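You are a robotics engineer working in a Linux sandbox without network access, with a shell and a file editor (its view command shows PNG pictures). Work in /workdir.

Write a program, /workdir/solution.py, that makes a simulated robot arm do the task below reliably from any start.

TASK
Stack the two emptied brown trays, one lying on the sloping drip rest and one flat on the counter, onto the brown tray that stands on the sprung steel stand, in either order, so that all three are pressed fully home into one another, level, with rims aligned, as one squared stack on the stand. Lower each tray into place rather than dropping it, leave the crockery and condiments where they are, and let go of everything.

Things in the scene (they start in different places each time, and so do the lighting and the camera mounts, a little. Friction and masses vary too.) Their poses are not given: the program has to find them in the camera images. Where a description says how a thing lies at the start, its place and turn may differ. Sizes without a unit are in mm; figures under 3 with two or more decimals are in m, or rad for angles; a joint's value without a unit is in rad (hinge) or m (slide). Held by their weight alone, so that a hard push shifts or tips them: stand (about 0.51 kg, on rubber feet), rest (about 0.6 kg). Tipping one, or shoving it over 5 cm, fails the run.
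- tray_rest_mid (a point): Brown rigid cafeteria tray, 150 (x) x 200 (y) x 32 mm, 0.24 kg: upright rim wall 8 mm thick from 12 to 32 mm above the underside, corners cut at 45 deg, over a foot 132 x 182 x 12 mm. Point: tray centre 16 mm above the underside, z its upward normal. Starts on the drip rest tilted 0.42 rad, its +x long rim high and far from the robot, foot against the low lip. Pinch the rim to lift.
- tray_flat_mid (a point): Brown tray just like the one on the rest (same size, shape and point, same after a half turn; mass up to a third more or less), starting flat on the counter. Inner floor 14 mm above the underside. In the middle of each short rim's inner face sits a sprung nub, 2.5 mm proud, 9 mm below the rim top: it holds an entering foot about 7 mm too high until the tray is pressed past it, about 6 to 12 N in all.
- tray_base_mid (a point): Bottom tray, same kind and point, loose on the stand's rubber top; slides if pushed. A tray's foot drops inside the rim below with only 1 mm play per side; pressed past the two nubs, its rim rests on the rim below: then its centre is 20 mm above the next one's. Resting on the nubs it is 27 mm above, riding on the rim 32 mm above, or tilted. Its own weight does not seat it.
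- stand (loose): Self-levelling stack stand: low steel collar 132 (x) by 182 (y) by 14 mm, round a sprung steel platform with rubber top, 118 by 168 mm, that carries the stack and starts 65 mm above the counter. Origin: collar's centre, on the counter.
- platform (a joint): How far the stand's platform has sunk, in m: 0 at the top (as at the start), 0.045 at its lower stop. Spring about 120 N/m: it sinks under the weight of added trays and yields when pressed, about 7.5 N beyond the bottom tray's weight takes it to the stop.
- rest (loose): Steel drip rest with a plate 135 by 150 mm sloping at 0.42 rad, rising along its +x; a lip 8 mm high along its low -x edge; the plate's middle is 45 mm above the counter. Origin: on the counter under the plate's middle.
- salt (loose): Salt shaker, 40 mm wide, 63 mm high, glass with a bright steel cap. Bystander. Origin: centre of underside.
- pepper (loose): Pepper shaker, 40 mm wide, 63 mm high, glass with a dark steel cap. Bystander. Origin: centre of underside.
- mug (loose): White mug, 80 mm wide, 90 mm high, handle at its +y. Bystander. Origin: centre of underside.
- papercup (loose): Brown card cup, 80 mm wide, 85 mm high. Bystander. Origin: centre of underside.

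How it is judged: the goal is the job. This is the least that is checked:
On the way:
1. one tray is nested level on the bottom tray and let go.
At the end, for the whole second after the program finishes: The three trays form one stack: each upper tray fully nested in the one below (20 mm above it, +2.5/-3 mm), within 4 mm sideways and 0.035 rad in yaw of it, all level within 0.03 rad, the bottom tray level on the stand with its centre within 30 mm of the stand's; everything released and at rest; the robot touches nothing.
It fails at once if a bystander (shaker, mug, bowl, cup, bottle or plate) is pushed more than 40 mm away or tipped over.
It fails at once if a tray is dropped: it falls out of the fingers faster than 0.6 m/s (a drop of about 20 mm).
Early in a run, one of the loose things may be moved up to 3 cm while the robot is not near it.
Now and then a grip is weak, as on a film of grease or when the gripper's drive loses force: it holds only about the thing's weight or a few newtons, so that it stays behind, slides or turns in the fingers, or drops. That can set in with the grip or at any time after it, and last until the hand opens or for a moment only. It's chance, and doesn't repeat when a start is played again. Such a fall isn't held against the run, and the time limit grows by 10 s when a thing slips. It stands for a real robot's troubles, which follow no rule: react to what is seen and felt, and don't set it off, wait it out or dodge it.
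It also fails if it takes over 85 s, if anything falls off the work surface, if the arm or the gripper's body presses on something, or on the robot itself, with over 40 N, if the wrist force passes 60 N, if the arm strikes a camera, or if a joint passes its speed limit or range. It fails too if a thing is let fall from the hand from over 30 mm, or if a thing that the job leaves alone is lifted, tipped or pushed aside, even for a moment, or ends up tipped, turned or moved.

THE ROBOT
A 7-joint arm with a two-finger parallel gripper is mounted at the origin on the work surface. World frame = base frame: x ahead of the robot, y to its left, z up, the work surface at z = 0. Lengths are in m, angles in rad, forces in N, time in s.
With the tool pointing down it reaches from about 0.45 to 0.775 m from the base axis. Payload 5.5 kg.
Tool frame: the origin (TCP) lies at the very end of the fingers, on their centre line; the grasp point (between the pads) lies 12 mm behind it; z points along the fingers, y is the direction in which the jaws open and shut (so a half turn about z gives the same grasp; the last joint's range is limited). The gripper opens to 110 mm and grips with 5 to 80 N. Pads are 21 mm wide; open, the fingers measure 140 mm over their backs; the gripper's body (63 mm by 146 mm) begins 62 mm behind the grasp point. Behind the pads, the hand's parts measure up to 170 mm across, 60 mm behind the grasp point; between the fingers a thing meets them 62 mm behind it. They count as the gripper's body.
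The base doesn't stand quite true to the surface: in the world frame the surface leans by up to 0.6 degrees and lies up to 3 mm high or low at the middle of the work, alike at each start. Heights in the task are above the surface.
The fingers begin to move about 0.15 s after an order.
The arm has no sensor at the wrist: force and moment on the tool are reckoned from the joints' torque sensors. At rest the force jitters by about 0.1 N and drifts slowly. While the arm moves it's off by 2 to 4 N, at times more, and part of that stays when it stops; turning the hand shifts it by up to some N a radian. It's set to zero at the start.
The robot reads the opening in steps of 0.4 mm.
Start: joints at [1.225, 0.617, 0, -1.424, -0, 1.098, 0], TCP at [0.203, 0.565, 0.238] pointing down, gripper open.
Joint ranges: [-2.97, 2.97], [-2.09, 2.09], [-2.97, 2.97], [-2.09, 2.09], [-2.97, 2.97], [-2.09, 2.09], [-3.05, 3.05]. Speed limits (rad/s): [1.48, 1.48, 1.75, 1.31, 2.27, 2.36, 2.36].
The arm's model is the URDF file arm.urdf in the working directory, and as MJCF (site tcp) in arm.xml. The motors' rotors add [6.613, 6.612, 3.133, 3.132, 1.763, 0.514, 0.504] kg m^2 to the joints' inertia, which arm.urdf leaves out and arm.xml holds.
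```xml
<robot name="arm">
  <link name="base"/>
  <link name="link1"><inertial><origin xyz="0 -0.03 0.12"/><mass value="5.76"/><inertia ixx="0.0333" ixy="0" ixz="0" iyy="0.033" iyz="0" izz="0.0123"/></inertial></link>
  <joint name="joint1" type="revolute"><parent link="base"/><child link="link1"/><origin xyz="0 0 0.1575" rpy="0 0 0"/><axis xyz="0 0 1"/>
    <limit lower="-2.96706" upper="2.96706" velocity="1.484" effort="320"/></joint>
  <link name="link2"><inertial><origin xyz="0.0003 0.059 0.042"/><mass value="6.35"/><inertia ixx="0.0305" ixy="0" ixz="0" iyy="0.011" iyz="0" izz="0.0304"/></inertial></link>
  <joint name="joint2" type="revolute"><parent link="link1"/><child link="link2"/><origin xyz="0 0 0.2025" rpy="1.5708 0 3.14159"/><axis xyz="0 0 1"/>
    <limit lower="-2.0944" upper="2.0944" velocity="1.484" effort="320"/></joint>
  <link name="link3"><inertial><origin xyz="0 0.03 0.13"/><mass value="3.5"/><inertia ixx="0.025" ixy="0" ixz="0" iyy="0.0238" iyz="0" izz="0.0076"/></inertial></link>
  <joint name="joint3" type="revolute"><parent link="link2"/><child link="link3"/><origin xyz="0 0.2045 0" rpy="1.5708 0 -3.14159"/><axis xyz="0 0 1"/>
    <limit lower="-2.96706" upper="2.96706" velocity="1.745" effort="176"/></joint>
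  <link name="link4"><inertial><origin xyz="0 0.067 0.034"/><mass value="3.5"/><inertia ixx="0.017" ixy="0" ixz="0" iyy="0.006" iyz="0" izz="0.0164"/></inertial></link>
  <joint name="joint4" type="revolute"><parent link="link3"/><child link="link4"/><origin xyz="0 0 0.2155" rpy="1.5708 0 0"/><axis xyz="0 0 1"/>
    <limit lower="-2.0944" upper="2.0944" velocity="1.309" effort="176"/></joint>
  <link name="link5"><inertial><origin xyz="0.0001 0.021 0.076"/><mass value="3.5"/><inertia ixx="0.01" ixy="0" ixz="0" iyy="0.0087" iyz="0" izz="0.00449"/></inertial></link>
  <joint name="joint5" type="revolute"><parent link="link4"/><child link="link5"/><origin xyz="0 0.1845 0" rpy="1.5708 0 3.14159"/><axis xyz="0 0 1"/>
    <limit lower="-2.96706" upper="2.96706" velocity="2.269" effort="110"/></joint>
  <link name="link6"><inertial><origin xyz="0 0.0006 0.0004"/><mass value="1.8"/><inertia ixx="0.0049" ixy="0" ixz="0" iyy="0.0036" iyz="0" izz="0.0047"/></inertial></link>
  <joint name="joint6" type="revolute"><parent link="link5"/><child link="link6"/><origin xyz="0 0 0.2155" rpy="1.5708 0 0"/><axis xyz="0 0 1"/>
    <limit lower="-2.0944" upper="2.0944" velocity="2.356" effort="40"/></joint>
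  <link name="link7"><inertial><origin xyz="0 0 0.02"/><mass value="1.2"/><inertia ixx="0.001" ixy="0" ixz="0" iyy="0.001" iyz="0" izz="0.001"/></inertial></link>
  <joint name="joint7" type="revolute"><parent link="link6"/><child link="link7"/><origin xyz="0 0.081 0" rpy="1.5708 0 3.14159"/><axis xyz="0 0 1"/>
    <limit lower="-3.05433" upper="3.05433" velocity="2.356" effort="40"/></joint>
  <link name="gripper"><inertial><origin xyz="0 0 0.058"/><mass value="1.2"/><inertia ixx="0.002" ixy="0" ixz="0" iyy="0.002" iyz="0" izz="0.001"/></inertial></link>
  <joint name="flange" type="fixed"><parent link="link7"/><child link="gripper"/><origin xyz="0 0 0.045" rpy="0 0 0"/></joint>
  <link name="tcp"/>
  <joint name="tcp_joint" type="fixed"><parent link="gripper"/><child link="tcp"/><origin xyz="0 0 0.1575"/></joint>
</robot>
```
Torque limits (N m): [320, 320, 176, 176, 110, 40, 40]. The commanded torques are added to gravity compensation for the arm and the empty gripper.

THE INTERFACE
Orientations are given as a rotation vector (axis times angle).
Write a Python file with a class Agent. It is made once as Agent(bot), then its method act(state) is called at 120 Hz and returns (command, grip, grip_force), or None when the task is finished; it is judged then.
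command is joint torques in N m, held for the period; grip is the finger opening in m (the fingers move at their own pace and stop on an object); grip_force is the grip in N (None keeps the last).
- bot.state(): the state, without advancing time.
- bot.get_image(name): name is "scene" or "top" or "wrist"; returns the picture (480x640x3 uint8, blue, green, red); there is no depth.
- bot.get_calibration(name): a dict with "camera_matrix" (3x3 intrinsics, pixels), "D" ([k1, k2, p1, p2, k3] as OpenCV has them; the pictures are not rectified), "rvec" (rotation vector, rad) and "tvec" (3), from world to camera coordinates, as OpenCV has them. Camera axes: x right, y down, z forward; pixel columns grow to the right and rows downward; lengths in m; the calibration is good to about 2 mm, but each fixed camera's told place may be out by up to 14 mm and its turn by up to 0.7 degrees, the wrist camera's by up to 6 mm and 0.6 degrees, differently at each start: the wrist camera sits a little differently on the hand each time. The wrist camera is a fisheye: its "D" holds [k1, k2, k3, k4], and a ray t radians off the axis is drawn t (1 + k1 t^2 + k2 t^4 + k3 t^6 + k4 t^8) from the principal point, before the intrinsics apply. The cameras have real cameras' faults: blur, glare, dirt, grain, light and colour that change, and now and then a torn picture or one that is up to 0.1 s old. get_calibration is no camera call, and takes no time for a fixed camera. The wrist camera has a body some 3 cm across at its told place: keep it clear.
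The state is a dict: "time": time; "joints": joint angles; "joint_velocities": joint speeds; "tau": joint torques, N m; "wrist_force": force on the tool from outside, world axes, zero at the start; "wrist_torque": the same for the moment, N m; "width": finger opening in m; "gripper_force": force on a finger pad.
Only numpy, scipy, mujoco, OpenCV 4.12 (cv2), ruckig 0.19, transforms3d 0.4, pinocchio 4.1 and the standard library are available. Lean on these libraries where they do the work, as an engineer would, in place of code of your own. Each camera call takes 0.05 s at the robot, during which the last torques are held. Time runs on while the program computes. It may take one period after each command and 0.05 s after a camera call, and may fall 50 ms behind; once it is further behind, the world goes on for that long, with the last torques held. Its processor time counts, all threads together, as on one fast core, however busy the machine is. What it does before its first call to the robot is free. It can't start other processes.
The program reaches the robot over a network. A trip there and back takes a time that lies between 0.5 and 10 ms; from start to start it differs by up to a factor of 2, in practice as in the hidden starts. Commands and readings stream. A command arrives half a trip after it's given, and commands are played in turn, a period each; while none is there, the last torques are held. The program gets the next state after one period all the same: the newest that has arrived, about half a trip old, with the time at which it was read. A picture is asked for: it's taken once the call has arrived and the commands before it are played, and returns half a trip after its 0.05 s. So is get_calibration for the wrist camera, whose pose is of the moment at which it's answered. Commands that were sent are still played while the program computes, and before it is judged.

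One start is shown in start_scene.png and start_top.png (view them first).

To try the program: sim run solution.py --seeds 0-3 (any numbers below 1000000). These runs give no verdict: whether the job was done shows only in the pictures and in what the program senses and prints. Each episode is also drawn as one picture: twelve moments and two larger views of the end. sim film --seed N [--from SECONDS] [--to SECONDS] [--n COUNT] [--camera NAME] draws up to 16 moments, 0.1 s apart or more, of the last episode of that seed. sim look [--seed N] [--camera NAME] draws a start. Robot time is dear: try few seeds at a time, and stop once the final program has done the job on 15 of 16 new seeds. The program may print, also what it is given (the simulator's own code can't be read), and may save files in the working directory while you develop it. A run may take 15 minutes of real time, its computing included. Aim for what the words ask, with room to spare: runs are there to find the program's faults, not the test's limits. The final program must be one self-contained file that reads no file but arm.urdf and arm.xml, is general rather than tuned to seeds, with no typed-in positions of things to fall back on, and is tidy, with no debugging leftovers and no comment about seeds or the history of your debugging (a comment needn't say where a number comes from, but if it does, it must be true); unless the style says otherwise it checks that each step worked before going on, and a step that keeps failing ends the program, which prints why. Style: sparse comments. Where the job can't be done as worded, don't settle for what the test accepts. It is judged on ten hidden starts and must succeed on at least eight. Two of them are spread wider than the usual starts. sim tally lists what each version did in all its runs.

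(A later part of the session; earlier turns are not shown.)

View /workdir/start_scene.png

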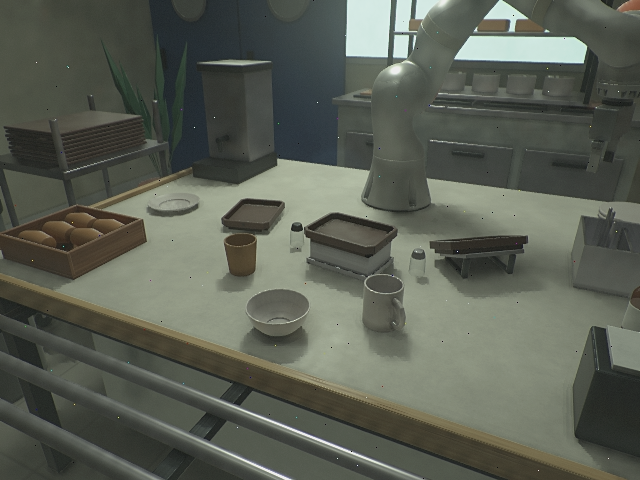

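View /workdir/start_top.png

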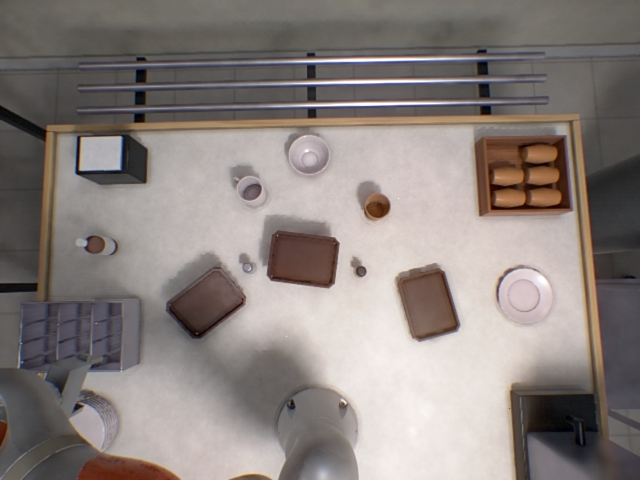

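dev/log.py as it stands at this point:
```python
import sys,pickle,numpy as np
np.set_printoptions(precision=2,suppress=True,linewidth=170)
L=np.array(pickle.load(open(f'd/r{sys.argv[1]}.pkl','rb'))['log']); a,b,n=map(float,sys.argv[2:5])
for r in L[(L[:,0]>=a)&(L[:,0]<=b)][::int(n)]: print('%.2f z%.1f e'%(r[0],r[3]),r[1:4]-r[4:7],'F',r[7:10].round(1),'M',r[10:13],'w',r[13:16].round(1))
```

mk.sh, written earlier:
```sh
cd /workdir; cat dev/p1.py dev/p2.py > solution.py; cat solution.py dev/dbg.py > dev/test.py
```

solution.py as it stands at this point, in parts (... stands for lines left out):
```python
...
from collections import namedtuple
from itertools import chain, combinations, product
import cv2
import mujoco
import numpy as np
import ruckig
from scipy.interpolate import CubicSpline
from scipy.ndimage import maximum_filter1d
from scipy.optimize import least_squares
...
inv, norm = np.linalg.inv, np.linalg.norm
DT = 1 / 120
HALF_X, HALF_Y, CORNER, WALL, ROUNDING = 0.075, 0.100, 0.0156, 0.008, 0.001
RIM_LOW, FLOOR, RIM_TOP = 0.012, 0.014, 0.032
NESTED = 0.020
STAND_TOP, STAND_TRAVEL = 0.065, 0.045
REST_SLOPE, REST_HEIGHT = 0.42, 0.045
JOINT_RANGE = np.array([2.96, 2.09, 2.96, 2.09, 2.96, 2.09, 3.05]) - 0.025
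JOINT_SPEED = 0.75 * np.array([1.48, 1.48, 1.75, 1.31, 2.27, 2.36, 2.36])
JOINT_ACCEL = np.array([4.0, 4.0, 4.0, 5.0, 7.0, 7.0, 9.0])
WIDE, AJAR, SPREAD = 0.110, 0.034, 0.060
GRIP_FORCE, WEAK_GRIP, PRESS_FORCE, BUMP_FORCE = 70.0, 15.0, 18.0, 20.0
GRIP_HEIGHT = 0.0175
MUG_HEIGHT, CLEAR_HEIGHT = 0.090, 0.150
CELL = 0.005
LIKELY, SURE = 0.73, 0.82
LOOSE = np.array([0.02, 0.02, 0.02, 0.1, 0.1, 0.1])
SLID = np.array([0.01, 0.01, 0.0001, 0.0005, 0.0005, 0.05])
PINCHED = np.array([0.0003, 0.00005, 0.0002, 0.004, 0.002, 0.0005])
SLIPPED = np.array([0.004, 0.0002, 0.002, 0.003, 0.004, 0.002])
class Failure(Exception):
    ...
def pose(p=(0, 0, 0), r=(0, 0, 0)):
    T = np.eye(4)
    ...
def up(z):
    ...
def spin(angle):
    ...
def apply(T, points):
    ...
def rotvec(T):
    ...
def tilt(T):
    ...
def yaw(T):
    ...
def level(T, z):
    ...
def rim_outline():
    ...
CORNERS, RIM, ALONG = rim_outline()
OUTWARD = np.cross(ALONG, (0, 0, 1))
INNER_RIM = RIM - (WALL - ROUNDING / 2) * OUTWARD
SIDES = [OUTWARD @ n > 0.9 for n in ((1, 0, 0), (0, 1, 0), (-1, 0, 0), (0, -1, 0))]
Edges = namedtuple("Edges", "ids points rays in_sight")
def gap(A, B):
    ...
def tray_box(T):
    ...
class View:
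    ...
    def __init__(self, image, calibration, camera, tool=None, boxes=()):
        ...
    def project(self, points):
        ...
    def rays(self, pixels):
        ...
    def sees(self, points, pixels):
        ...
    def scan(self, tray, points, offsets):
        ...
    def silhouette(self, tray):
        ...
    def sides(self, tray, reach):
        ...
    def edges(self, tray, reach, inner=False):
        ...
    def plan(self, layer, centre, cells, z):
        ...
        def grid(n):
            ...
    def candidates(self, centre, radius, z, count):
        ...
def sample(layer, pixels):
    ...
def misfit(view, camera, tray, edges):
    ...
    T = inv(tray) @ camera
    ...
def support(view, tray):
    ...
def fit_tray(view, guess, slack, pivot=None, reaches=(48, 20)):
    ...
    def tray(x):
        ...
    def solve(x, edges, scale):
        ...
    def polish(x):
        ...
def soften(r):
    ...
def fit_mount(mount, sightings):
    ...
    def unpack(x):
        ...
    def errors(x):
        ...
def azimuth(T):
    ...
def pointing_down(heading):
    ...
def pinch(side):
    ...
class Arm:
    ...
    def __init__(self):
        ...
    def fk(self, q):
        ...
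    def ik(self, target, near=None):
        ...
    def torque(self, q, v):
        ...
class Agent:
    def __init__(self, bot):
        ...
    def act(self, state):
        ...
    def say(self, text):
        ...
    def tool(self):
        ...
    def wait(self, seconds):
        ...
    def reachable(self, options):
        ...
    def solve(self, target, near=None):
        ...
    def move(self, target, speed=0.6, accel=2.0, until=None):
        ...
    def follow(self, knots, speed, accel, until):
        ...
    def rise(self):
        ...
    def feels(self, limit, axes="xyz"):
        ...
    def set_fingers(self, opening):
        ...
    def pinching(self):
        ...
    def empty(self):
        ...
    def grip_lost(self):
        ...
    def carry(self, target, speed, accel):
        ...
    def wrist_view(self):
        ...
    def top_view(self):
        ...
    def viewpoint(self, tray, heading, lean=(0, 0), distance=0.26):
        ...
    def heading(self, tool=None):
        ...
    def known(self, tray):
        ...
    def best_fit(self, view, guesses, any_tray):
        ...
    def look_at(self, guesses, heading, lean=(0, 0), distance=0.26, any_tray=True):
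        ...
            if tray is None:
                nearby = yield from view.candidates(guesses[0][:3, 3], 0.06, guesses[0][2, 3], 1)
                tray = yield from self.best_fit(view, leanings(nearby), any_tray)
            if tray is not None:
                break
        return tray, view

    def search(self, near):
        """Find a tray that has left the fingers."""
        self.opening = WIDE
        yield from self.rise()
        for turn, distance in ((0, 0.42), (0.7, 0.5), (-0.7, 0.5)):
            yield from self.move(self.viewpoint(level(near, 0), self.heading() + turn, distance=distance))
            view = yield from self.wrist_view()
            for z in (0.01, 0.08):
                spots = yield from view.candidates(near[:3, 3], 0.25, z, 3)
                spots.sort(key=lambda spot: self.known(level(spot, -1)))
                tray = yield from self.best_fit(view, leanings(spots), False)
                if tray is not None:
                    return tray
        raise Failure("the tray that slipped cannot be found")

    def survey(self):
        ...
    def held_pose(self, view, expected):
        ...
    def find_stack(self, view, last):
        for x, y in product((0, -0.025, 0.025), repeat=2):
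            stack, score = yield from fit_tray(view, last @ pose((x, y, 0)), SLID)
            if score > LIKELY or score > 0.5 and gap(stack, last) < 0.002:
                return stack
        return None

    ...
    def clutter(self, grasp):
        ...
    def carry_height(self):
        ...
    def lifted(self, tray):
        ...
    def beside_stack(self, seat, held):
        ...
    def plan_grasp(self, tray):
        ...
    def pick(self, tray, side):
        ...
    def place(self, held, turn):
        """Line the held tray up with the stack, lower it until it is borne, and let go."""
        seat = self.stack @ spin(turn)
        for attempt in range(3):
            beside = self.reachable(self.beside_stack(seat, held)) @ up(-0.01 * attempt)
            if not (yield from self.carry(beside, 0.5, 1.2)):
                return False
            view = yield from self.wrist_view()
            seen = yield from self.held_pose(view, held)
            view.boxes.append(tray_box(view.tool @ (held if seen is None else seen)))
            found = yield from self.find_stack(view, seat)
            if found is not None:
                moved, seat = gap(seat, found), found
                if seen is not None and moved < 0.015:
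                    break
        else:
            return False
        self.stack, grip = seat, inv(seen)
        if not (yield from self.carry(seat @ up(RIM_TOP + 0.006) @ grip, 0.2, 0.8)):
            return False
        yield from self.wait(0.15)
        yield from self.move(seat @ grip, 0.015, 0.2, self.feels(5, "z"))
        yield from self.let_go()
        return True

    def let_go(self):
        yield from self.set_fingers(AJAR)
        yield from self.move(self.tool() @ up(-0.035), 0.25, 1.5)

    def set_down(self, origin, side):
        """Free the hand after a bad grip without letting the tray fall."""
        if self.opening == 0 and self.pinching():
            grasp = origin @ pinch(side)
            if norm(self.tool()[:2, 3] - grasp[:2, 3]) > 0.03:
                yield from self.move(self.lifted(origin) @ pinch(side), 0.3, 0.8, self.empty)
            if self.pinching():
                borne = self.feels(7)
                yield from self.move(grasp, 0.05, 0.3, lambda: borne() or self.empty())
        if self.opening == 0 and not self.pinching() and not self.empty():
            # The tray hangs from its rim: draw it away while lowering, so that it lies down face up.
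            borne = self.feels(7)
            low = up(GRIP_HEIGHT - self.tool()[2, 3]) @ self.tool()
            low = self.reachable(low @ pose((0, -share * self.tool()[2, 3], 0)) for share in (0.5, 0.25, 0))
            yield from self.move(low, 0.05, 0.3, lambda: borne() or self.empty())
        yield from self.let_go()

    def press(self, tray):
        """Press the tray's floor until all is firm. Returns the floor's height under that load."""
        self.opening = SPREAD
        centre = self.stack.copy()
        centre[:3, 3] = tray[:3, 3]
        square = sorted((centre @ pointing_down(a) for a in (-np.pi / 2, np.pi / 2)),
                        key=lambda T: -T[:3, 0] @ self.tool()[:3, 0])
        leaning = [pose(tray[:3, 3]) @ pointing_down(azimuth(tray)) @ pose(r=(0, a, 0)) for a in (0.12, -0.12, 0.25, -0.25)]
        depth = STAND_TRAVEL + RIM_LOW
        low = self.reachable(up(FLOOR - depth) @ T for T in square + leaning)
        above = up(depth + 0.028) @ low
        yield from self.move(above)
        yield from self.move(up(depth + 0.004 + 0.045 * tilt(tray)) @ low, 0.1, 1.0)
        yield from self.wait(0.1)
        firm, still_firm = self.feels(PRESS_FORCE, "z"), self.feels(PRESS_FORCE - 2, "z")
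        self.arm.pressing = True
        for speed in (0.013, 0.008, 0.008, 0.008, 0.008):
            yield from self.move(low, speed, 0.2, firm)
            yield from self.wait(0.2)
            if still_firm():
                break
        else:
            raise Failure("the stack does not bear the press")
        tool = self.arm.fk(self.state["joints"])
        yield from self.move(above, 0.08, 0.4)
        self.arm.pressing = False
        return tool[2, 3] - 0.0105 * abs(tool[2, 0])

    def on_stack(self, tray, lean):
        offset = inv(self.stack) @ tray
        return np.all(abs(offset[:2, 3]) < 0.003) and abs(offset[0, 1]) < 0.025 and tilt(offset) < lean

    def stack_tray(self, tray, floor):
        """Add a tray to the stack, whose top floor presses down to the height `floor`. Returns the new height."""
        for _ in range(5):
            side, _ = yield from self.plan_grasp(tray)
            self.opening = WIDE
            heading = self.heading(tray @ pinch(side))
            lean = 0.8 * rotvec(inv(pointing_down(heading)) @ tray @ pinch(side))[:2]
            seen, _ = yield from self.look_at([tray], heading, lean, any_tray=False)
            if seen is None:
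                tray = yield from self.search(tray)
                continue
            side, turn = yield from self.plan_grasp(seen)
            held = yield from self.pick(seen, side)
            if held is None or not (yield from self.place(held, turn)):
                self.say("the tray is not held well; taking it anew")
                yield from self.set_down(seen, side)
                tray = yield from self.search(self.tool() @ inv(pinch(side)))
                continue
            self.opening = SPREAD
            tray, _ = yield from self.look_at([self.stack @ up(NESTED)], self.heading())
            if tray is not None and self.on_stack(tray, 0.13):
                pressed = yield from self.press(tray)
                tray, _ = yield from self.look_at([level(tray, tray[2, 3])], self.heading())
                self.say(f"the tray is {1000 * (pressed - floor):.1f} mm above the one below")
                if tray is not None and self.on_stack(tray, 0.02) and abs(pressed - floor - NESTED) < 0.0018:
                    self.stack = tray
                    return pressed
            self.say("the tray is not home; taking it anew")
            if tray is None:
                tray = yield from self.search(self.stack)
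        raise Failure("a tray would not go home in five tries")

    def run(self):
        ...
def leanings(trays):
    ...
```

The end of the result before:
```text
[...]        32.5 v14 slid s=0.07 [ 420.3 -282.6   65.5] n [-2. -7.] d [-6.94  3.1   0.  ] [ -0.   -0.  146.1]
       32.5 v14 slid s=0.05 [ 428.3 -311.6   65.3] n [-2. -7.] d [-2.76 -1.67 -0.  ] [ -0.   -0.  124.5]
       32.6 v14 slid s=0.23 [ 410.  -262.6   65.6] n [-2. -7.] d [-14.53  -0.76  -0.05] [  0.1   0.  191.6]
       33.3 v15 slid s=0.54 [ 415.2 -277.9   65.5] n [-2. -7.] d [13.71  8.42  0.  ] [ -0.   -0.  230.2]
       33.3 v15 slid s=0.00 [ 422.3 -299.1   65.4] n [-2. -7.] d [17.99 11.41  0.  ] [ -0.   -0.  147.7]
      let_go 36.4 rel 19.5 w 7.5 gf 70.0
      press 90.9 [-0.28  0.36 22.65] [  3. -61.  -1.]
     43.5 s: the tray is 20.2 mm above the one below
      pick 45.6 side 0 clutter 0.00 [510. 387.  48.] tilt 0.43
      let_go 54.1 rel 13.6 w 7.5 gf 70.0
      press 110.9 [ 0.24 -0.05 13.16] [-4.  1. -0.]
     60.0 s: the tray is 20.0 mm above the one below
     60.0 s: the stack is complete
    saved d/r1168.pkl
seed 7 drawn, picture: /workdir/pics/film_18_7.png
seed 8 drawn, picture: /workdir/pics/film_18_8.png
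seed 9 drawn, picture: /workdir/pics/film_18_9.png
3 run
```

```bash
cd /workdir; sim film --seed 9 --from 22.7 --to 25.7 --n 12 --camera scene; sim film --seed 8 --from 23.7 --to 26.5 --n 12 --camera scene; python3 dev/log.py 1168 22.8 24.5 8; python3 dev/log.py ec4c 23.8 25.9 12
```

```text
picture: /workdir/pics/part_9_9.png
picture: /workdir/pics/part_10_8.png
22.80 z123.1 e [ 0.05 -0.    0.03] F [ 0.4  0.3 -3.3] M [ 0.01 -0.33  0.08] w [ 7.5 70.   0. ]
22.87 z121.7 e [ 0.02 -0.01  0.02] F [ 0.1  1.3 -2.5] M [-0.01  0.01  0.08] w [7.9 5.9 0. ]
22.93 z121.6 e [-0.13 -0.06  0.03] F [-2.2  0.5 -3.1] M [-0.13 -0.11  0.17] w [9.5 6.1 0. ]
23.00 z121.6 e [-0.07 -0.    0.  ] F [-2.2  1.1 -2.8] M [-0.14 -0.03  0.2 ] w [9.5 5.8 0. ]
23.07 z121.6 e [-0.04 -0.    0.02] F [-2.   1.  -2.9] M [-0.14 -0.04  0.2 ] w [9.5 5.8 0. ]
23.13 z121.6 e [-0.05 -0.02 -0.  ] F [-1.9  0.8 -2.7] M [-0.12 -0.04  0.2 ] w [9.5 5.8 0. ]
23.20 z121.6 e [-0.03 -0.03  0.02] F [-2.5  0.4 -3. ] M [-0.2   0.04  0.2 ] w [9.5 5.8 0. ]
23.27 z121.7 e [-0.05 -0.02 -0.  ] F [-2.8 -0.5 -2.1] M [-0.16  0.05  0.18] w [9.5 5.8 0. ]
23.33 z122.2 e [ 0.03 -0.15  0.03] F [-2.9 -2.7 -3.2] M [-0.65  0.27  0.2 ] w [9.5 6.  0. ]
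23.40 z122.8 e [ 0.02 -0.31  0.03] F [-2.4 -2.2 -2.7] M [-0.63  0.14  0.26] w [9.5 6.1 0. ]
23.47 z123.8 e [ 0.05 -0.33  0.01] F [-2.9 -4.2 -3.2] M [-0.58  0.07  0.2 ] w [9.8 6.4 0. ]
23.53 z125.0 e [ 0.06 -0.24  0.01] F [-2.1 -3.6 -3.7] M [-0.66  0.08  0.24] w [10.2  6.5  0. ]
23.60 z126.4 e [ 0.11 -0.08  0.01] F [-1.1 -2.3 -3.3] M [-0.55 -0.03  0.23] w [10.2  6.6  0. ]
23.67 z127.9 e [ 0.08  0.   -0.01] F [-0.4 -1.5 -2.3] M [-0.43 -0.12  0.27] w [10.6  6.7  0. ]
23.73 z129.4 e [ 0.05 -0.01  0.02] F [-1.2 -1.4 -3.6] M [-0.5  -0.09  0.36] w [11.   6.9  0. ]
23.80 z130.9 e [-0.01  0.04 -0.01] F [-0.7 -0.  -2.9] M [-0.35 -0.07  0.27] w [10.6  5.9  0. ]
23.87 z132.4 e [-0.13  0.16 -0.04] F [ 0.1 -0.6 -1.9] M [-0.16 -0.02  0.13] w [9.8 5.6 0. ]
23.93 z133.9 e [-0.17  0.23 -0.04] F [-0.8  0.  -3.6] M [ 0.05 -0.02 -0.04] w [9.5 6.3 0. ]
24.00 z135.4 e [-0.15  0.3  -0.03] F [ 0.7 -0.2 -3.5] M [-0.2  -0.15  0.1 ] w [9.5 6.  0. ]
24.07 z136.9 e [ 0.01  0.15 -0.01] F [ 0.4  1.8 -3.5] M [-0.02 -0.15  0.07] w [10.2  6.4  0. ]
24.13 z138.1 e [-0.01  0.16 -0.02] F [-0.4  2.4 -2.3] M [ 0.19 -0.16  0.06] w [11.8  6.5  0. ]
24.20 z139.1 e [-0.04  0.05 -0.04] F [-0.1  2.7 -3.2] M [-0.01 -0.19  0.13] w [13.8  6.6  0. ]
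24.27 z139.8 e [-0.03 -0.   -0.03] F [ 0.8  3.  -2.4] M [ 0.16 -0.16  0.03] w [15.   6.5  0. ]
24.33 z140.2 e [-0.03  0.03 -0.03] F [ 1.   2.9 -3.3] M [ 0.09 -0.12  0.03] w [15.8  6.2  0. ]
24.40 z140.4 e [0.14 0.01 0.05] F [4.2 3.1 4.2] M [-0.08 -1.47  0.02] w [10.2  6.9  0. ]
24.47 z140.6 e [0.29 0.01 0.24] F [ 0.1  1.5 -0.7] M [-0.14 -0.02  0.07] w [ 2.8  0.  34. ]
23.80 z136.1 e [-0.02  0.02 -0.02] F [ 1.9 -2.5 -2.3] M [-0.13 -0.16 -0.16] w [ 7.5 70.   0. ]
23.90 z136.2 e [-0.1   0.11  0.01] F [ 2.3  0.9 -1.4] M [-0.   -0.05 -0.18] w [10.6  6.1  0. ]
24.00 z136.2 e [0.   0.01 0.04] F [ 2.2 -0.8 -1.6] M [-0.01  0.02 -0.24] w [10.2  5.8  0. ]
24.10 z136.2 e [ 0.02 -0.08  0.06] F [ 3.3 -0.3 -1.3] M [ 0.02 -0.07 -0.29] w [10.2  5.8  0. ]
24.20 z136.2 e [-0.01 -0.07  0.01] F [ 1.8 -1.2 -1.7] M [-0.1   0.01 -0.19] w [10.2  5.8  0. ]
24.30 z136.1 e [-0.09 -0.1  -0.02] F [ 2.1 -2.9 -1.8] M [-0.22  0.04 -0.25] w [10.2  5.8  0. ]
24.40 z136.1 e [-0.05 -0.05 -0.  ] F [ 2.3 -2.1 -1.9] M [-0.26  0.04 -0.25] w [10.2  5.7  0. ]
24.50 z136.1 e [-0.   -0.05  0.  ] F [ 3.4 -2.9 -1.9] M [-0.26 -0.01 -0.36] w [9.8 5.7 0. ]
24.60 z136.1 e [-0.01  0.06 -0.01] F [ 4.1 -1.  -2.1] M [-0.14 -0.04 -0.36] w [9.8 5.7 0. ]
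24.70 z136.1 e [-0.    0.02  0.01] F [ 4.7 -0.9 -1.5] M [-0.04 -0.05 -0.4 ] w [9.5 5.7 0. ]
24.80 z136.0 e [ 0.01 -0.05  0.01] F [ 5.  -1.5 -1. ] M [ 0.02 -0.03 -0.44] w [9.5 5.7 0. ]
24.90 z136.0 e [-0.01 -0.03 -0.01] F [ 6.  -0.7 -1.8] M [-0.07 -0.03 -0.5 ] w [9.5 5.6 0. ]
25.00 z135.9 e [-0.03 -0.03 -0.03] F [ 7.6 -1.2 -1.2] M [-0.   -0.02 -0.56] w [9.1 5.7 0. ]
25.10 z135.9 e [ 0.03 -0.   -0.02] F [ 7.1 -0.3 -1.9] M [-0.02 -0.05 -0.51] w [9.1 5.7 0. ]
25.20 z135.9 e [0.04 0.04 0.01] F [ 7.2  0.9 -2. ] M [-0.01 -0.1  -0.59] w [9.5 5.8 0. ]
25.30 z135.9 e [0.07 0.05 0.02] F [ 8.3  1.8 -2.5] M [ 0.04 -0.12 -0.61] w [9.8 6.3 0. ]
25.40 z135.8 e [-0.    0.06 -0.01] F [ 8.  2. -2.] M [ 0.04 -0.04 -0.61] w [11.8  6.2  0. ]
25.50 z135.7 e [-0.03 -0.01 -0.04] F [ 9.5  2.8 -2.6] M [ 0.06 -0.1  -0.7 ] w [12.6  6.6  0. ]
25.60 z135.7 e [-0.03 -0.05 -0.04] F [ 8.8  3.8 -3.9] M [-0.   -0.18 -0.68] w [14.2  6.2  0. ]
25.70 z135.9 e [0.11 0.27 0.16] F [ 8.4  5.1 -0.3] M [ 0.02 -0.06 -0.7 ] w [5.9 0.  0. ]
25.80 z135.8 e [-0.07  0.16  0.14] F [ 3.5 12.1 -0.2] M [ 0.44  0.27 -0.66] w [0.8 0.  0. ]
25.90 z135.8 e [ 0.15 -0.24  0.06] F [ 8.4  4.7 -0.8] M [-0.02 -0.04 -0.67] w [ 0.4  0.  34. ]
```

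View /workdir/pics/part_9_9.png

View /workdir/pics/part_10_8.png

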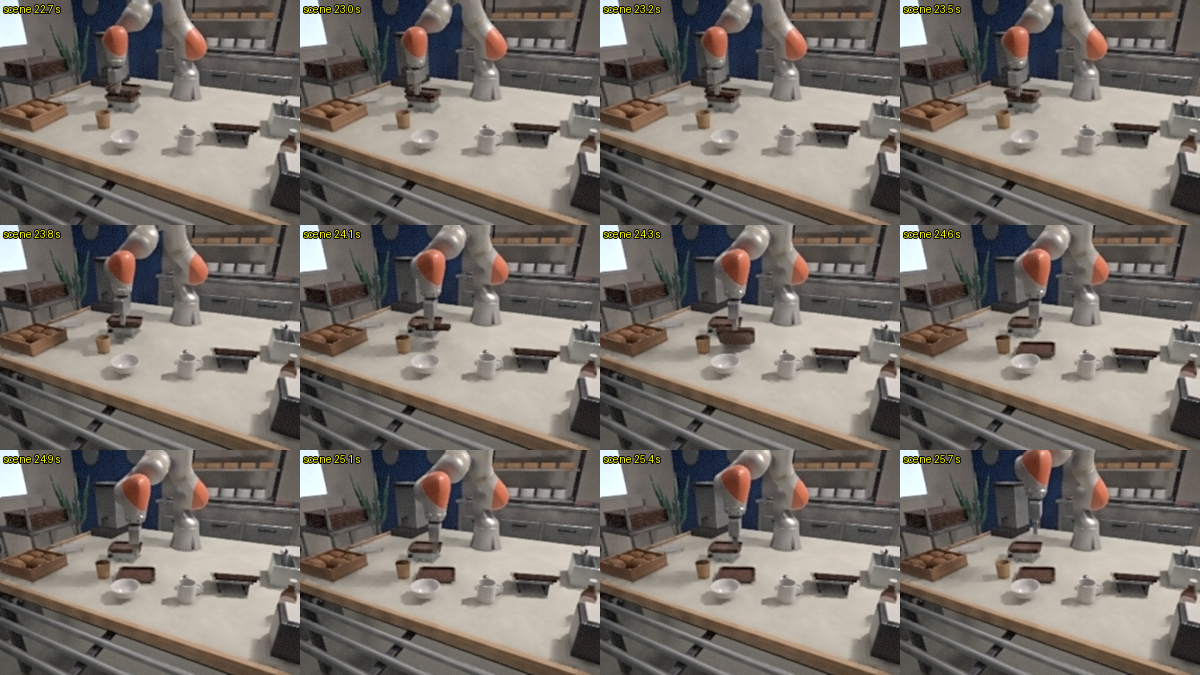

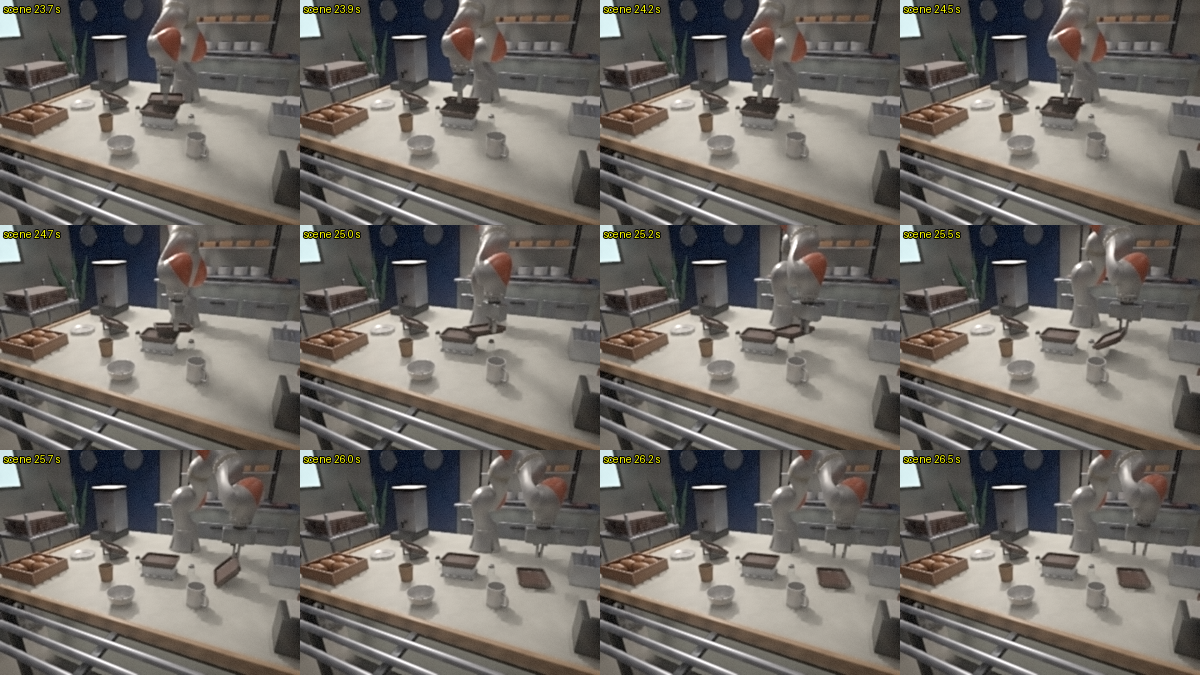

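```bash
cd /workdir; python3 - <<'E'
exec(open('dev/ed.py').read())
p2.cut("    def set_down","    def press(",'''    def lower(self, options):
        borne = self.feels(7)
        yield from self.move(self.reachable(options), 0.045, 0.4, lambda: borne() or self.empty())

    def set_down(self, origin, side, turn):
        """Free the hand after a try has gone wrong, without letting the tray fall."""
        if self.opening == 0 and not self.empty():
            tool, grasp = self.tool(), origin @ pinch(side)
            near_origin = norm(tool[:2, 3] - grasp[:2, 3]) < 0.04
            if near_origin or (yield from self.carry(self.lifted(origin) @ pinch(side), 0.4, 1.0)):
                yield from self.lower([grasp])
            elif not self.empty():
                yield from self.set_down_drooping(side, turn)
        yield from self.let_go()

    def set_down_drooping(self, side, turn):
        tool = self.tool()
        if norm((inv(self.stack) @ tool @ inv(pinch(side)))[:2, 3]) < 0.12:
            seat = self.stack @ spin(turn) @ up(NESTED) @ pinch(side)
            yield from self.move(up(tool[2, 3] - seat[2, 3]) @ seat, 0.12, 0.6, self.empty)
            yield from self.lower([seat])
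        else:
            # Drawing the rim away while lowering lays the tray face up.
            low = up(GRIP_HEIGHT - tool[2, 3]) @ tool
            yield from self.lower([low @ pose((0, -0.03, 0)), low])

''')
p2.cut("    def stack_tray","    def run",'''    def transfer(self, tray):
        """Try to bring the tray onto the stack. Returns where it lies afterwards."""
        side, _ = yield from self.plan_grasp(tray)
        self.opening = WIDE
        heading = self.heading(tray @ pinch(side))
        lean = 0.8 * rotvec(inv(pointing_down(heading)) @ tray @ pinch(side))[:2]
        seen, _ = yield from self.look_at([tray], heading, lean, any_tray=False)
        if seen is None:
            return (yield from self.search(tray))
        side, turn = yield from self.plan_grasp(seen)
        held = yield from self.pick(seen, side)
        if held is not None and (yield from self.place(held, turn)):
            self.opening = SPREAD
            placed, _ = yield from self.look_at([self.stack @ up(NESTED)], self.heading(), any_tray=False)
            return (yield from self.search(self.stack)) if placed is None else placed
        self.say("the tray is not held or seen well enough to place")
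        yield from self.set_down(seen, side, turn)
        return (yield from self.search(self.tool() @ inv(pinch(side))))

    def stack_tray(self, tray, floor):
        """Add a tray to the stack, whose top floor presses down to the height `floor`. Returns the new height."""
        for _ in range(5):
            tray = yield from self.transfer(tray)
            if self.on_stack(tray, 0.13):
                pressed = yield from self.press(tray)
                self.say(f"pressed, the tray is {1000 * (pressed - floor):.1f} mm above the one below")
                tray, _ = yield from self.look_at([level(tray, tray[2, 3])], self.heading())
                if tray is None or pressed - floor < NESTED / 2:
                    raise Failure("the pressed tray is not on the stack")
                if self.on_stack(tray, 0.02) and abs(pressed - floor - NESTED) < 0.0015:
                    self.stack = tray
                    return pressed
            self.say("the tray is not home; taking it anew")
        raise Failure("a tray would not go home in five tries")

''')
p2.rep("self.stack, grip = seat, inv(seen)","self.stack, grip = seat @ spin(-turn), inv(seen)")
p2.rep("for x, y in product((0, -0.025, 0.025), repeat=2):","shifts = 0, -0.025, 0.025\n        for turn, x, y in product((0, -0.22, 0.22), shifts, shifts):")
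p2.rep("last @ pose((x, y, 0))","last @ pose((x, y, 0), (0, 0, turn))")
p2.rep("def search(self, near):\n        \"\"\"Find a tray that has left the fingers.","def search(self, near):\n        \"\"\"Find a tray that is not where it was expected.")
p2.rep("the tray that slipped cannot be found","the loose tray cannot be found")
E
cat > dev/off.py <<'E'


_Ag2=Agent
class Agent(_Ag2):
    n=0
    def find_stack(s,v,l):
        r=yield from _Ag2.find_stack(s,v,l); s.n+=1
        return r@pose((.0025,0,0)) if s.n==1 else r@pose((0,.005,0)) if s.n==3 else r
E
echo 'cat dev/test.py dev/off.py > dev/test_off.py' >> dev/mk.sh; sh dev/mk.sh; sim run dev/test_weak.py --seeds 7-9; sim run dev/test_off.py --seeds 10
```

```text
seed 7: ran (45.86 s, 0.24 s of it while the program computed)
  peaks (forces smoothed over 0.04 s; joint_speed as a share of its limit): {'wrist_N': 21.23, 'joint_speed': 0.75}
  printed:
      mount [ 2.24 -2.67 -1.95] [ 0.92 -3.81 -0.26] 0.31 [array([569., 383.,  47.]), array([513., -55.,   1.]), array([ 521., -297.,   64.])]
      press 70.7 [ 0.  0. -0.] [0. 0. 0.]
      pick 17.7 side 2 clutter 0.00 [515. -55.   3.] tilt 0.01
      let_go 25.1 rel 10.0 w 7.5 gf 70.0
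      press 90.7 [ 0.7   0.59 15.17] [ 9. -2.  2.]
     30.5 s: pressed, the tray is 20.0 mm above the one below
      pick 33.4 side 0 clutter 0.00 [571. 382.  49.] tilt 0.42
      WEAKENED 38.5417 [ 0.62 -0.18  0.15]
     39.0 s: the tray is not held or seen well enough to place
      let_go 40.6 rel 28.5 w 8.7 gf 6.0
       42.7 v15 loose s=0.43 [ 520.7 -388.7   -0.6] n [-83.  -3.] d [  1.88  14.86 -10.58] [  5.1 -82.8 -61.1]
       42.7 v15 loose s=0.31 [ 516.8 -376.    16.4] n [166. 214.] d [-2.02 27.56  6.36] [ 220.1  116.2 -174.8]
       42.9 v15 loose s=0.63 [ 523.4 -462.9  -38.3] n [ -86. -815.] d [  4.65 -59.34 -48.32] [ 511.7   -8.1 -124.8]
       42.9 v15 loose s=0.37 [ 519.7 -392.1   -3.3] n [ -46. -105.] d [  0.9   11.46 -13.3 ] [  90.8 -390.6 -103.4]
       43.0 v15 loose s=0.44 [ 520.7 -388.5   -0.4] n [-84.   5.] d [  1.89  15.09 -10.43] [  8.7 265.3 -60.6]
       43.1 v15 loose s=0.31 [ 714.1 -134.9  -14.1] n [351.  96.] d [ 25.27  -6.3  -24.08] [-86.  362.5  68.7]
       43.1 v15 loose s=0.21 [ 711.1 -152.9   -7.3] n [334. 475.] d [ 22.29 -24.29 -17.26] [-34.9 329.4  92.1]
       43.2 v15 loose s=0.25 [ 726.5 -127.2  -15.7] n [ 162. -457.] d [ 37.75   1.38 -25.68] [ 39.1 234.1  97.1]
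       43.2 v15 loose s=0.28 [ 703.2 -133.7   13.4] n [405.  36.] d [14.46 -5.13  3.42] [-81.5  73.2  85. ]
       43.2 v15 loose s=0.22 [ 701.7 -127.3  -17.2] n [-238.   19.] d [ 12.86   1.23 -27.23] [ 56.3 102.   -4.7]
       43.4 v15 loose s=0.44 [ 525.2 -271.6   18.4] n [280. -34.] d [1.46 1.97 8.42] [ 27.2 284.2 -51.1]
       43.4 v15 loose s=0.26 [ 527.1 -267.8  -12.1] n [ 75. 727.] d [  3.3    5.74 -22.08] [-367.1   59.6  -46.4]
       43.6 v15 loose s=0.43 [ 524.3 -259.6    4.4] n [ 187. -433.] d [ 0.49 14.   -5.62] [ -6.7 232.2 -47.6]
       43.7 v15 loose s=0.44 [ 524.8 -272.4   45.9] n [460. -49.] d [ 1.    1.16 35.89] [ 30.3 129.5 -52.4]
       43.9 v15 loose s=0.41 [ 528.2 -272.1   21.4] n [-375.   11.] d [ 4.36  1.5  11.37] [ 13.5 -35.1 -65.2]
       43.9 v15 slid s=0.17 [ 520.3 -390.4   10. ] n [ 0. -0.] d [ 1.48 13.17 -0.02] [0.  0.  4.1]
       44.0 v15 loose s=0.74 [ 529.4 -477.7  -52.7] n [ -94. -850.] d [-0.89 -6.07 -9.96] [ 61.2 -31.9  11.4]
       44.2 v15 loose s=0.80 [ 506.9 -480.4  -61.5] n [ -96. -848.] d [-13.76   4.01  -4.04] [-10.9 -72.6  41.5]
       44.3 v15 loose s=0.79 [ 512.4 -477.6  -55.7] n [ -96. -849.] d [-1.88  2.52 -3.59] [  0.4 -11.8   7.6]
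       44.5 v15 loose s=0.79 [ 509.5 -472.8  -48. ] n [ -95. -850.] d [11.18  6.17  5.21] [ 3.8 -1.4  2.1]
     44.5 s: the tray is not home; taking it anew
    Stopped at 44.6 s: no rim of the tray is within reach
    saved d/r29b1.pkl
seed 8: ran (50.49 s, 0.25 s of it while the program computed)
  peaks (forces smoothed over 0.04 s; joint_speed as a share of its limit): {'wrist_N': 18.66, 'joint_speed': 0.75}
  printed:
      mount [ 2.23 -2.69 -0.63] [ 2.9  -4.59 -1.11] 0.31 [array([401., 390.,   3.]), array([486.,  -3.,  66.]), array([ 357., -399.,   43.])]
      press 72.4 [-0.  0.  0.] [0. 0. 0.]
      pick 19.2 side 0 clutter 0.08 [404. 390.   4.] tilt 0.01
      WEAKENED 23.5333 [0.5  0.01 0.14]
     23.9 s: the tray is not held or seen well enough to place
      let_go 25.5 rel 24.8 w 8.7 gf 6.0
       27.5 v10 loose s=0.38 [500.1 -88.2 -23.8] n [  5. 131.] d [  8.48 -19.14 -33.76] [-131.6    8.    51.9]
       27.6 v10 loose s=0.41 [496.9 -82.4 -11.2] n [149. 273.] d [  5.24 -13.25 -21.21] [171.4 144.4 -40.2]
       27.6 v10 loose s=0.35 [503.  -97.7 -27.4] n [ -75. -284.] d [ 11.38 -28.6  -37.39] [-167.  -125.1  114.1]
       27.8 v10 loose s=0.41 [498.1 -83.  -11.4] n [219. 300.] d [  6.43 -13.89 -21.43] [-311.1 -127.3   23.2]
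       27.8 v10 loose s=0.31 [499.2 -65.2   6. ] n [-421.  -78.] d [ 7.56  3.88 -3.98] [ 46.5 -88.6  92.9]
       27.9 v10 loose s=0.24 [487.3  41.2 -28.2] n [-215. -320.] d [ -9.31 -19.68 -38.16] [ 330.5 -217.9  -17.2]
       27.9 v10 loose s=0.27 [488.7  34.9 -20.7] n [-96. 807.] d [ -7.97 -25.97 -30.65] [-495.8  -54.8   85.3]
       28.0 v10 loose s=0.33 [490.9  60.9 -21.6] n [ -98. -765.] d [ -5.72   0.05 -31.56] [ 411.2 -232.7  138.6]
       28.0 v10 loose s=0.16 [482.7  53.1 -15.3] n [306. 565.] d [-13.9   -7.76 -25.3 ] [-599.3   -5.   110.2]
       28.0 v10 loose s=0.30 [495.9  54.9 -29.4] n [-251. -669.] d [ -0.72  -5.97 -39.4 ] [686.4   2.6 256.9]
       28.1 v10 slid s=0.13 [496.5 -64.7  10. ] n [0. 0.] d [ 4.9   4.37 -0.01] [ -0.    0.  -43.5]
       28.2 v10 loose s=0.20 [ 741.6 -107.3   88.8] n [160.  -1.] d [49.98 31.76  8.78] [ 13.  159.8 155.7]
       28.2 v10 loose s=0.22 [ 734.  -150.1  113.5] n [-261.  464.] d [ 42.37 -11.    33.51] [-122.6  -10.8   82. ]
       28.3 v10 loose s=0.31 [ 705.5 -102.3  130.4] n [95. 17.] d [13.83 36.82 50.42] [-369.5 -170.2  230.3]
       28.3 v10 loose s=0.17 [ 729.4 -130.   107.8] n [ 97. 251.] d [37.76  9.14 27.85] [ -68.9 -193.7   69. ]
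       28.4 v10 loose s=0.22 [ 718.9 -117.7  120.2] n [ -23. -134.] d [27.23 21.42 40.21] [-65.5 256.3 162.5]
       28.4 v10 loose s=0.34 [475.4 175.5  31.1] n [ 66. -39.] d [ -6.23  49.61 -48.87] [42.2 64.4 93.5]
       28.5 v10 loose s=0.34 [494.4 178.5 150.1] n [260.  70.] d [12.73 52.56 70.08] [ -34.7 -182.6  106.6]
       28.5 v10 loose s=0.22 [502.1 175.8  59.2] n [-395.   61.] d [ 20.47  49.91 -20.84] [-31.1  41.6 -79.3]
       28.5 v10 loose s=0.31 [478.4 185.   79. ] n [ -37. -394.] d [-3.22 59.08 -0.99] [ 53.1 -75.8  90.3]
       28.6 v10 loose s=0.22 [511.5 165.7 107.2] n [ 47. 368.] d [29.85 39.77 27.21] [-29.1  20.5 -78.2]
      press 92.4 [ 0.23 -0.27 18.83] [ 10. -56.  -0.]
     32.9 s: pressed, the tray is 20.0 mm above the one below
      pick 35.5 side 0 clutter 0.00 [ 357. -402.   44.] tilt 0.43
       39.0 v13 held s=0.53 [ 357.  -402.   127.5] n [-2.  2.] d [-0.34  0.09  0.14] [3.  0.8 0. ]
       39.2 v13 slip s=0.78 [ 356.7 -401.7  126.9] n [ 1. -0.] d [-0.24  0.47  0.96] [-0.6 -0.1  2.9]
      let_go 43.0 rel 20.9 w 7.5 gf 70.0
      press 112.2 [ 0.32  0.1  16.17] [-6. -1. -3.]
     48.3 s: pressed, the tray is 19.8 mm above the one below
     49.2 s: the stack is complete
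    saved d/rec4c.pkl
seed 9: ran (28.82 s, 0.23 s of it while the program computed)
  peaks (forces smoothed over 0.04 s; joint_speed as a share of its limit): {'wrist_N': 19.31, 'joint_speed': 0.75}
  printed:
      mount [-2.51 -2.44  0.04] [-5.22 -1.59 -1.52] 0.27 [array([508., 384.,  49.]), array([ 551., -111.,    1.]), array([ 400., -288.,   66.])]
      press 70.7 [-0.  0.  0.] [0. 0. 0.]
      pick 17.7 side 0 clutter 0.00 [ 550. -108.    1.] tilt 0.00
      WEAKENED 22.8583 [ 0.47 -0.28  0.12]
     23.2 s: the tray is not held or seen well enough to place
      let_go 23.8 rel 22.9 w 8.7 gf 6.1
       25.9 v11 loose s=0.45 [ 418.6 -376.7  -22.4] n [-21. -18.] d [  3.45  14.19 -32.45] [ 16.6 -22.2 132.7]
       26.0 v11 loose s=0.29 [ 423.3 -395.5  -38.4] n [-190.  621.] d [  8.14  -4.6  -48.42] [-240.6 -121.6  165.6]
       26.1 v11 loose s=0.67 [ 415.4 -437.9  -38.1] n [  88. -829.] d [  0.23 -47.04 -48.06] [540.1 -62.2 206.7]
       26.2 v11 loose s=0.39 [ 418.6 -383.9  -23.3] n [  67. -265.] d [  3.48   7.02 -33.32] [ 283.5 -292.2   39.3]
       26.3 v11 loose s=0.40 [ 419.5 -375.3  -17.9] n [-171.  -31.] d [  4.38  15.55 -27.88] [ -3.6 176.3 133.7]
       26.3 v11 loose s=0.21 [ 604.7 -268.7   54.3] n [ 104. -461.] d [-45.42  12.18  44.32] [482.4  96.   51.7]
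       26.4 v11 loose s=0.13 [ 627.8 -293.2    5.7] n [-299.  703.] d [-22.31 -12.36  -4.28] [-356.3 -316.8   84.4]
       26.4 v11 loose s=0.14 [ 642.5 -269.5   -8.9] n [-225. -496.] d [ -7.63  11.4  -18.86] [  78.2 -223.7  -63.6]
       26.5 v11 loose s=0.24 [ 684.4 -275.3    6.9] n [ 428. -242.] d [34.28  5.59 -3.09] [242.9 100.9 -52.6]
       26.5 v11 loose s=0.33 [ 593.1 -259.3   44.6] n [-262. -621.] d [-57.    21.56  34.63] [618.2  -3.4 261.3]
       26.6 v11 loose s=0.40 [ 404.  -259.7  -18.6] n [-146.  -27.] d [  3.86   1.16 -28.57] [  25.5 -147.    26.4]
       26.6 v11 loose s=0.29 [ 404.5 -265.5  -25. ] n [-60. 299.] d [  4.32  -4.66 -35.02] [142.3  -4.1  29.9]
       26.6 v11 loose s=0.30 [ 402.4 -242.5  -35.6] n [  68. -522.] d [  2.3   18.37 -45.65] [104.1   9.9  29.8]
       26.7 v11 loose s=0.34 [ 398.2 -266.1  127.3] n [746. 135.] d [ -1.95  -5.25 117.34] [-105.3  500.5   23.6]
       26.8 v11 loose s=0.50 [ 402.  -261.9   54.1] n [-619.  -99.] d [ 1.83 -0.98 44.08] [  59.9 -322.7   23.5]
       26.9 v11 slid s=0.18 [ 410.9 -385.9   10. ] n [-0.  0.] d [-4.27  5.03  0.  ] [ -0.   -0.  121.1]
       27.0 v11 loose s=0.77 [ 435.  -452.7  -69.1] n [ 101. -818.] d [  9.94  -8.62 -27.53] [-33.1 142.2 -80.9]
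       27.1 v11 loose s=0.71 [ 433.3 -461.4  -84.5] n [ 100. -814.] d [  5.63  -0.11 -11.35] [ -6.3 -10.1   5.5]
       27.3 v11 loose s=0.78 [ 435.  -452.9  -69.4] n [ 101. -818.] d [-8.11 -2.31 -8.96] [-0.4  1.4 -1.3]
       27.4 v11 loose s=0.75 [ 434.5 -455.4  -73.8] n [ 100. -817.] d [  7.26  -2.95 -13.52] [-1.9 -5.   2.5]
     27.4 s: the tray is not home; taking it anew
    Stopped at 27.5 s: no rim of the tray is within reach
    saved d/r1168.pkl
seed 7 drawn, picture: /workdir/pics/film_21_7.png
seed 8 drawn, picture: /workdir/pics/film_21_8.png
seed 9 drawn, picture: /workdir/pics/film_21_9.png
3 run
seed 10: ran (73.14 s, 0.2 s of it while the program computed)
  peaks (forces smoothed over 0.04 s; joint_speed as a share of its limit): {'wrist_N': 19.51, 'joint_speed': 0.75}
  printed:
       1.7 v1 loose s=0.63 [481.6 298.3  41.5] n [-455.   53.] d [ -5.93  -4.18 -23.51] [ -39.4 -474.2  -65.6]
      mount [ 3.95 -3.29 -4.82] [2.32 1.93 0.18] 0.25 [array([487., 306.,  42.]), array([ 655., -133.,   -5.]), array([ 562., -329.,   59.])]
      press 70.6 [ 0. -0.  0.] [0. 0. 0.]
      pick 17.1 side 2 clutter 0.21 [ 661. -135.    0.] tilt 0.00
       20.2 v9 held s=0.60 [ 661.7 -134.8  122.2] n [ 2. -5.] d [ 0.54 -0.07  0.04] [ 4.8 -0.6 -0.1]
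       20.4 v9 slip s=0.77 [ 661.7 -134.5  122.3] n [ 3. -2.] d [ 0.52 -0.43  0.03] [ 2.8 -1.9 -2. ]
      let_go 24.2 rel 18.7 w 7.5 gf 70.2
      press 99.9 [ 0.84 -0.21 22.73] [  2. -77.   2.]
     29.1 s: pressed, the tray is 29.3 mm above the one below
     30.0 s: the tray is not home; taking it anew
      pick 30.9 side 2 clutter 0.00 [ 562. -334.   88.] tilt 0.08
      let_go 37.7 rel 10.2 w 7.5 gf 70.0
      press 90.7 [ 1.38 -0.28 16.22] [ 0.  8. -1.]
     43.0 s: pressed, the tray is 20.0 mm above the one below
      pick 45.8 side 0 clutter 0.00 [490. 302.  47.] tilt 0.42
      let_go 53.2 rel 25.1 w 7.5 gf 70.0
      press 117.2 [-0.   -1.01 20.46] [-62.   3.   3.]
     57.8 s: pressed, the tray is 26.6 mm above the one below
     58.7 s: the tray is not home; taking it anew
      pick 59.4 side 2 clutter 0.00 [ 559. -339.  101.] tilt 0.05
      let_go 66.0 rel 13.9 w 7.5 gf 70.0
      press 110.4 [-0.19 -0.46 13.98] [4. 1. 3.]
     71.0 s: pressed, the tray is 19.7 mm above the one below
     71.8 s: the stack is complete
    saved d/rd9b1.pkl
seed 10 drawn, picture: /workdir/pics/film_22_10.png
1 run
```

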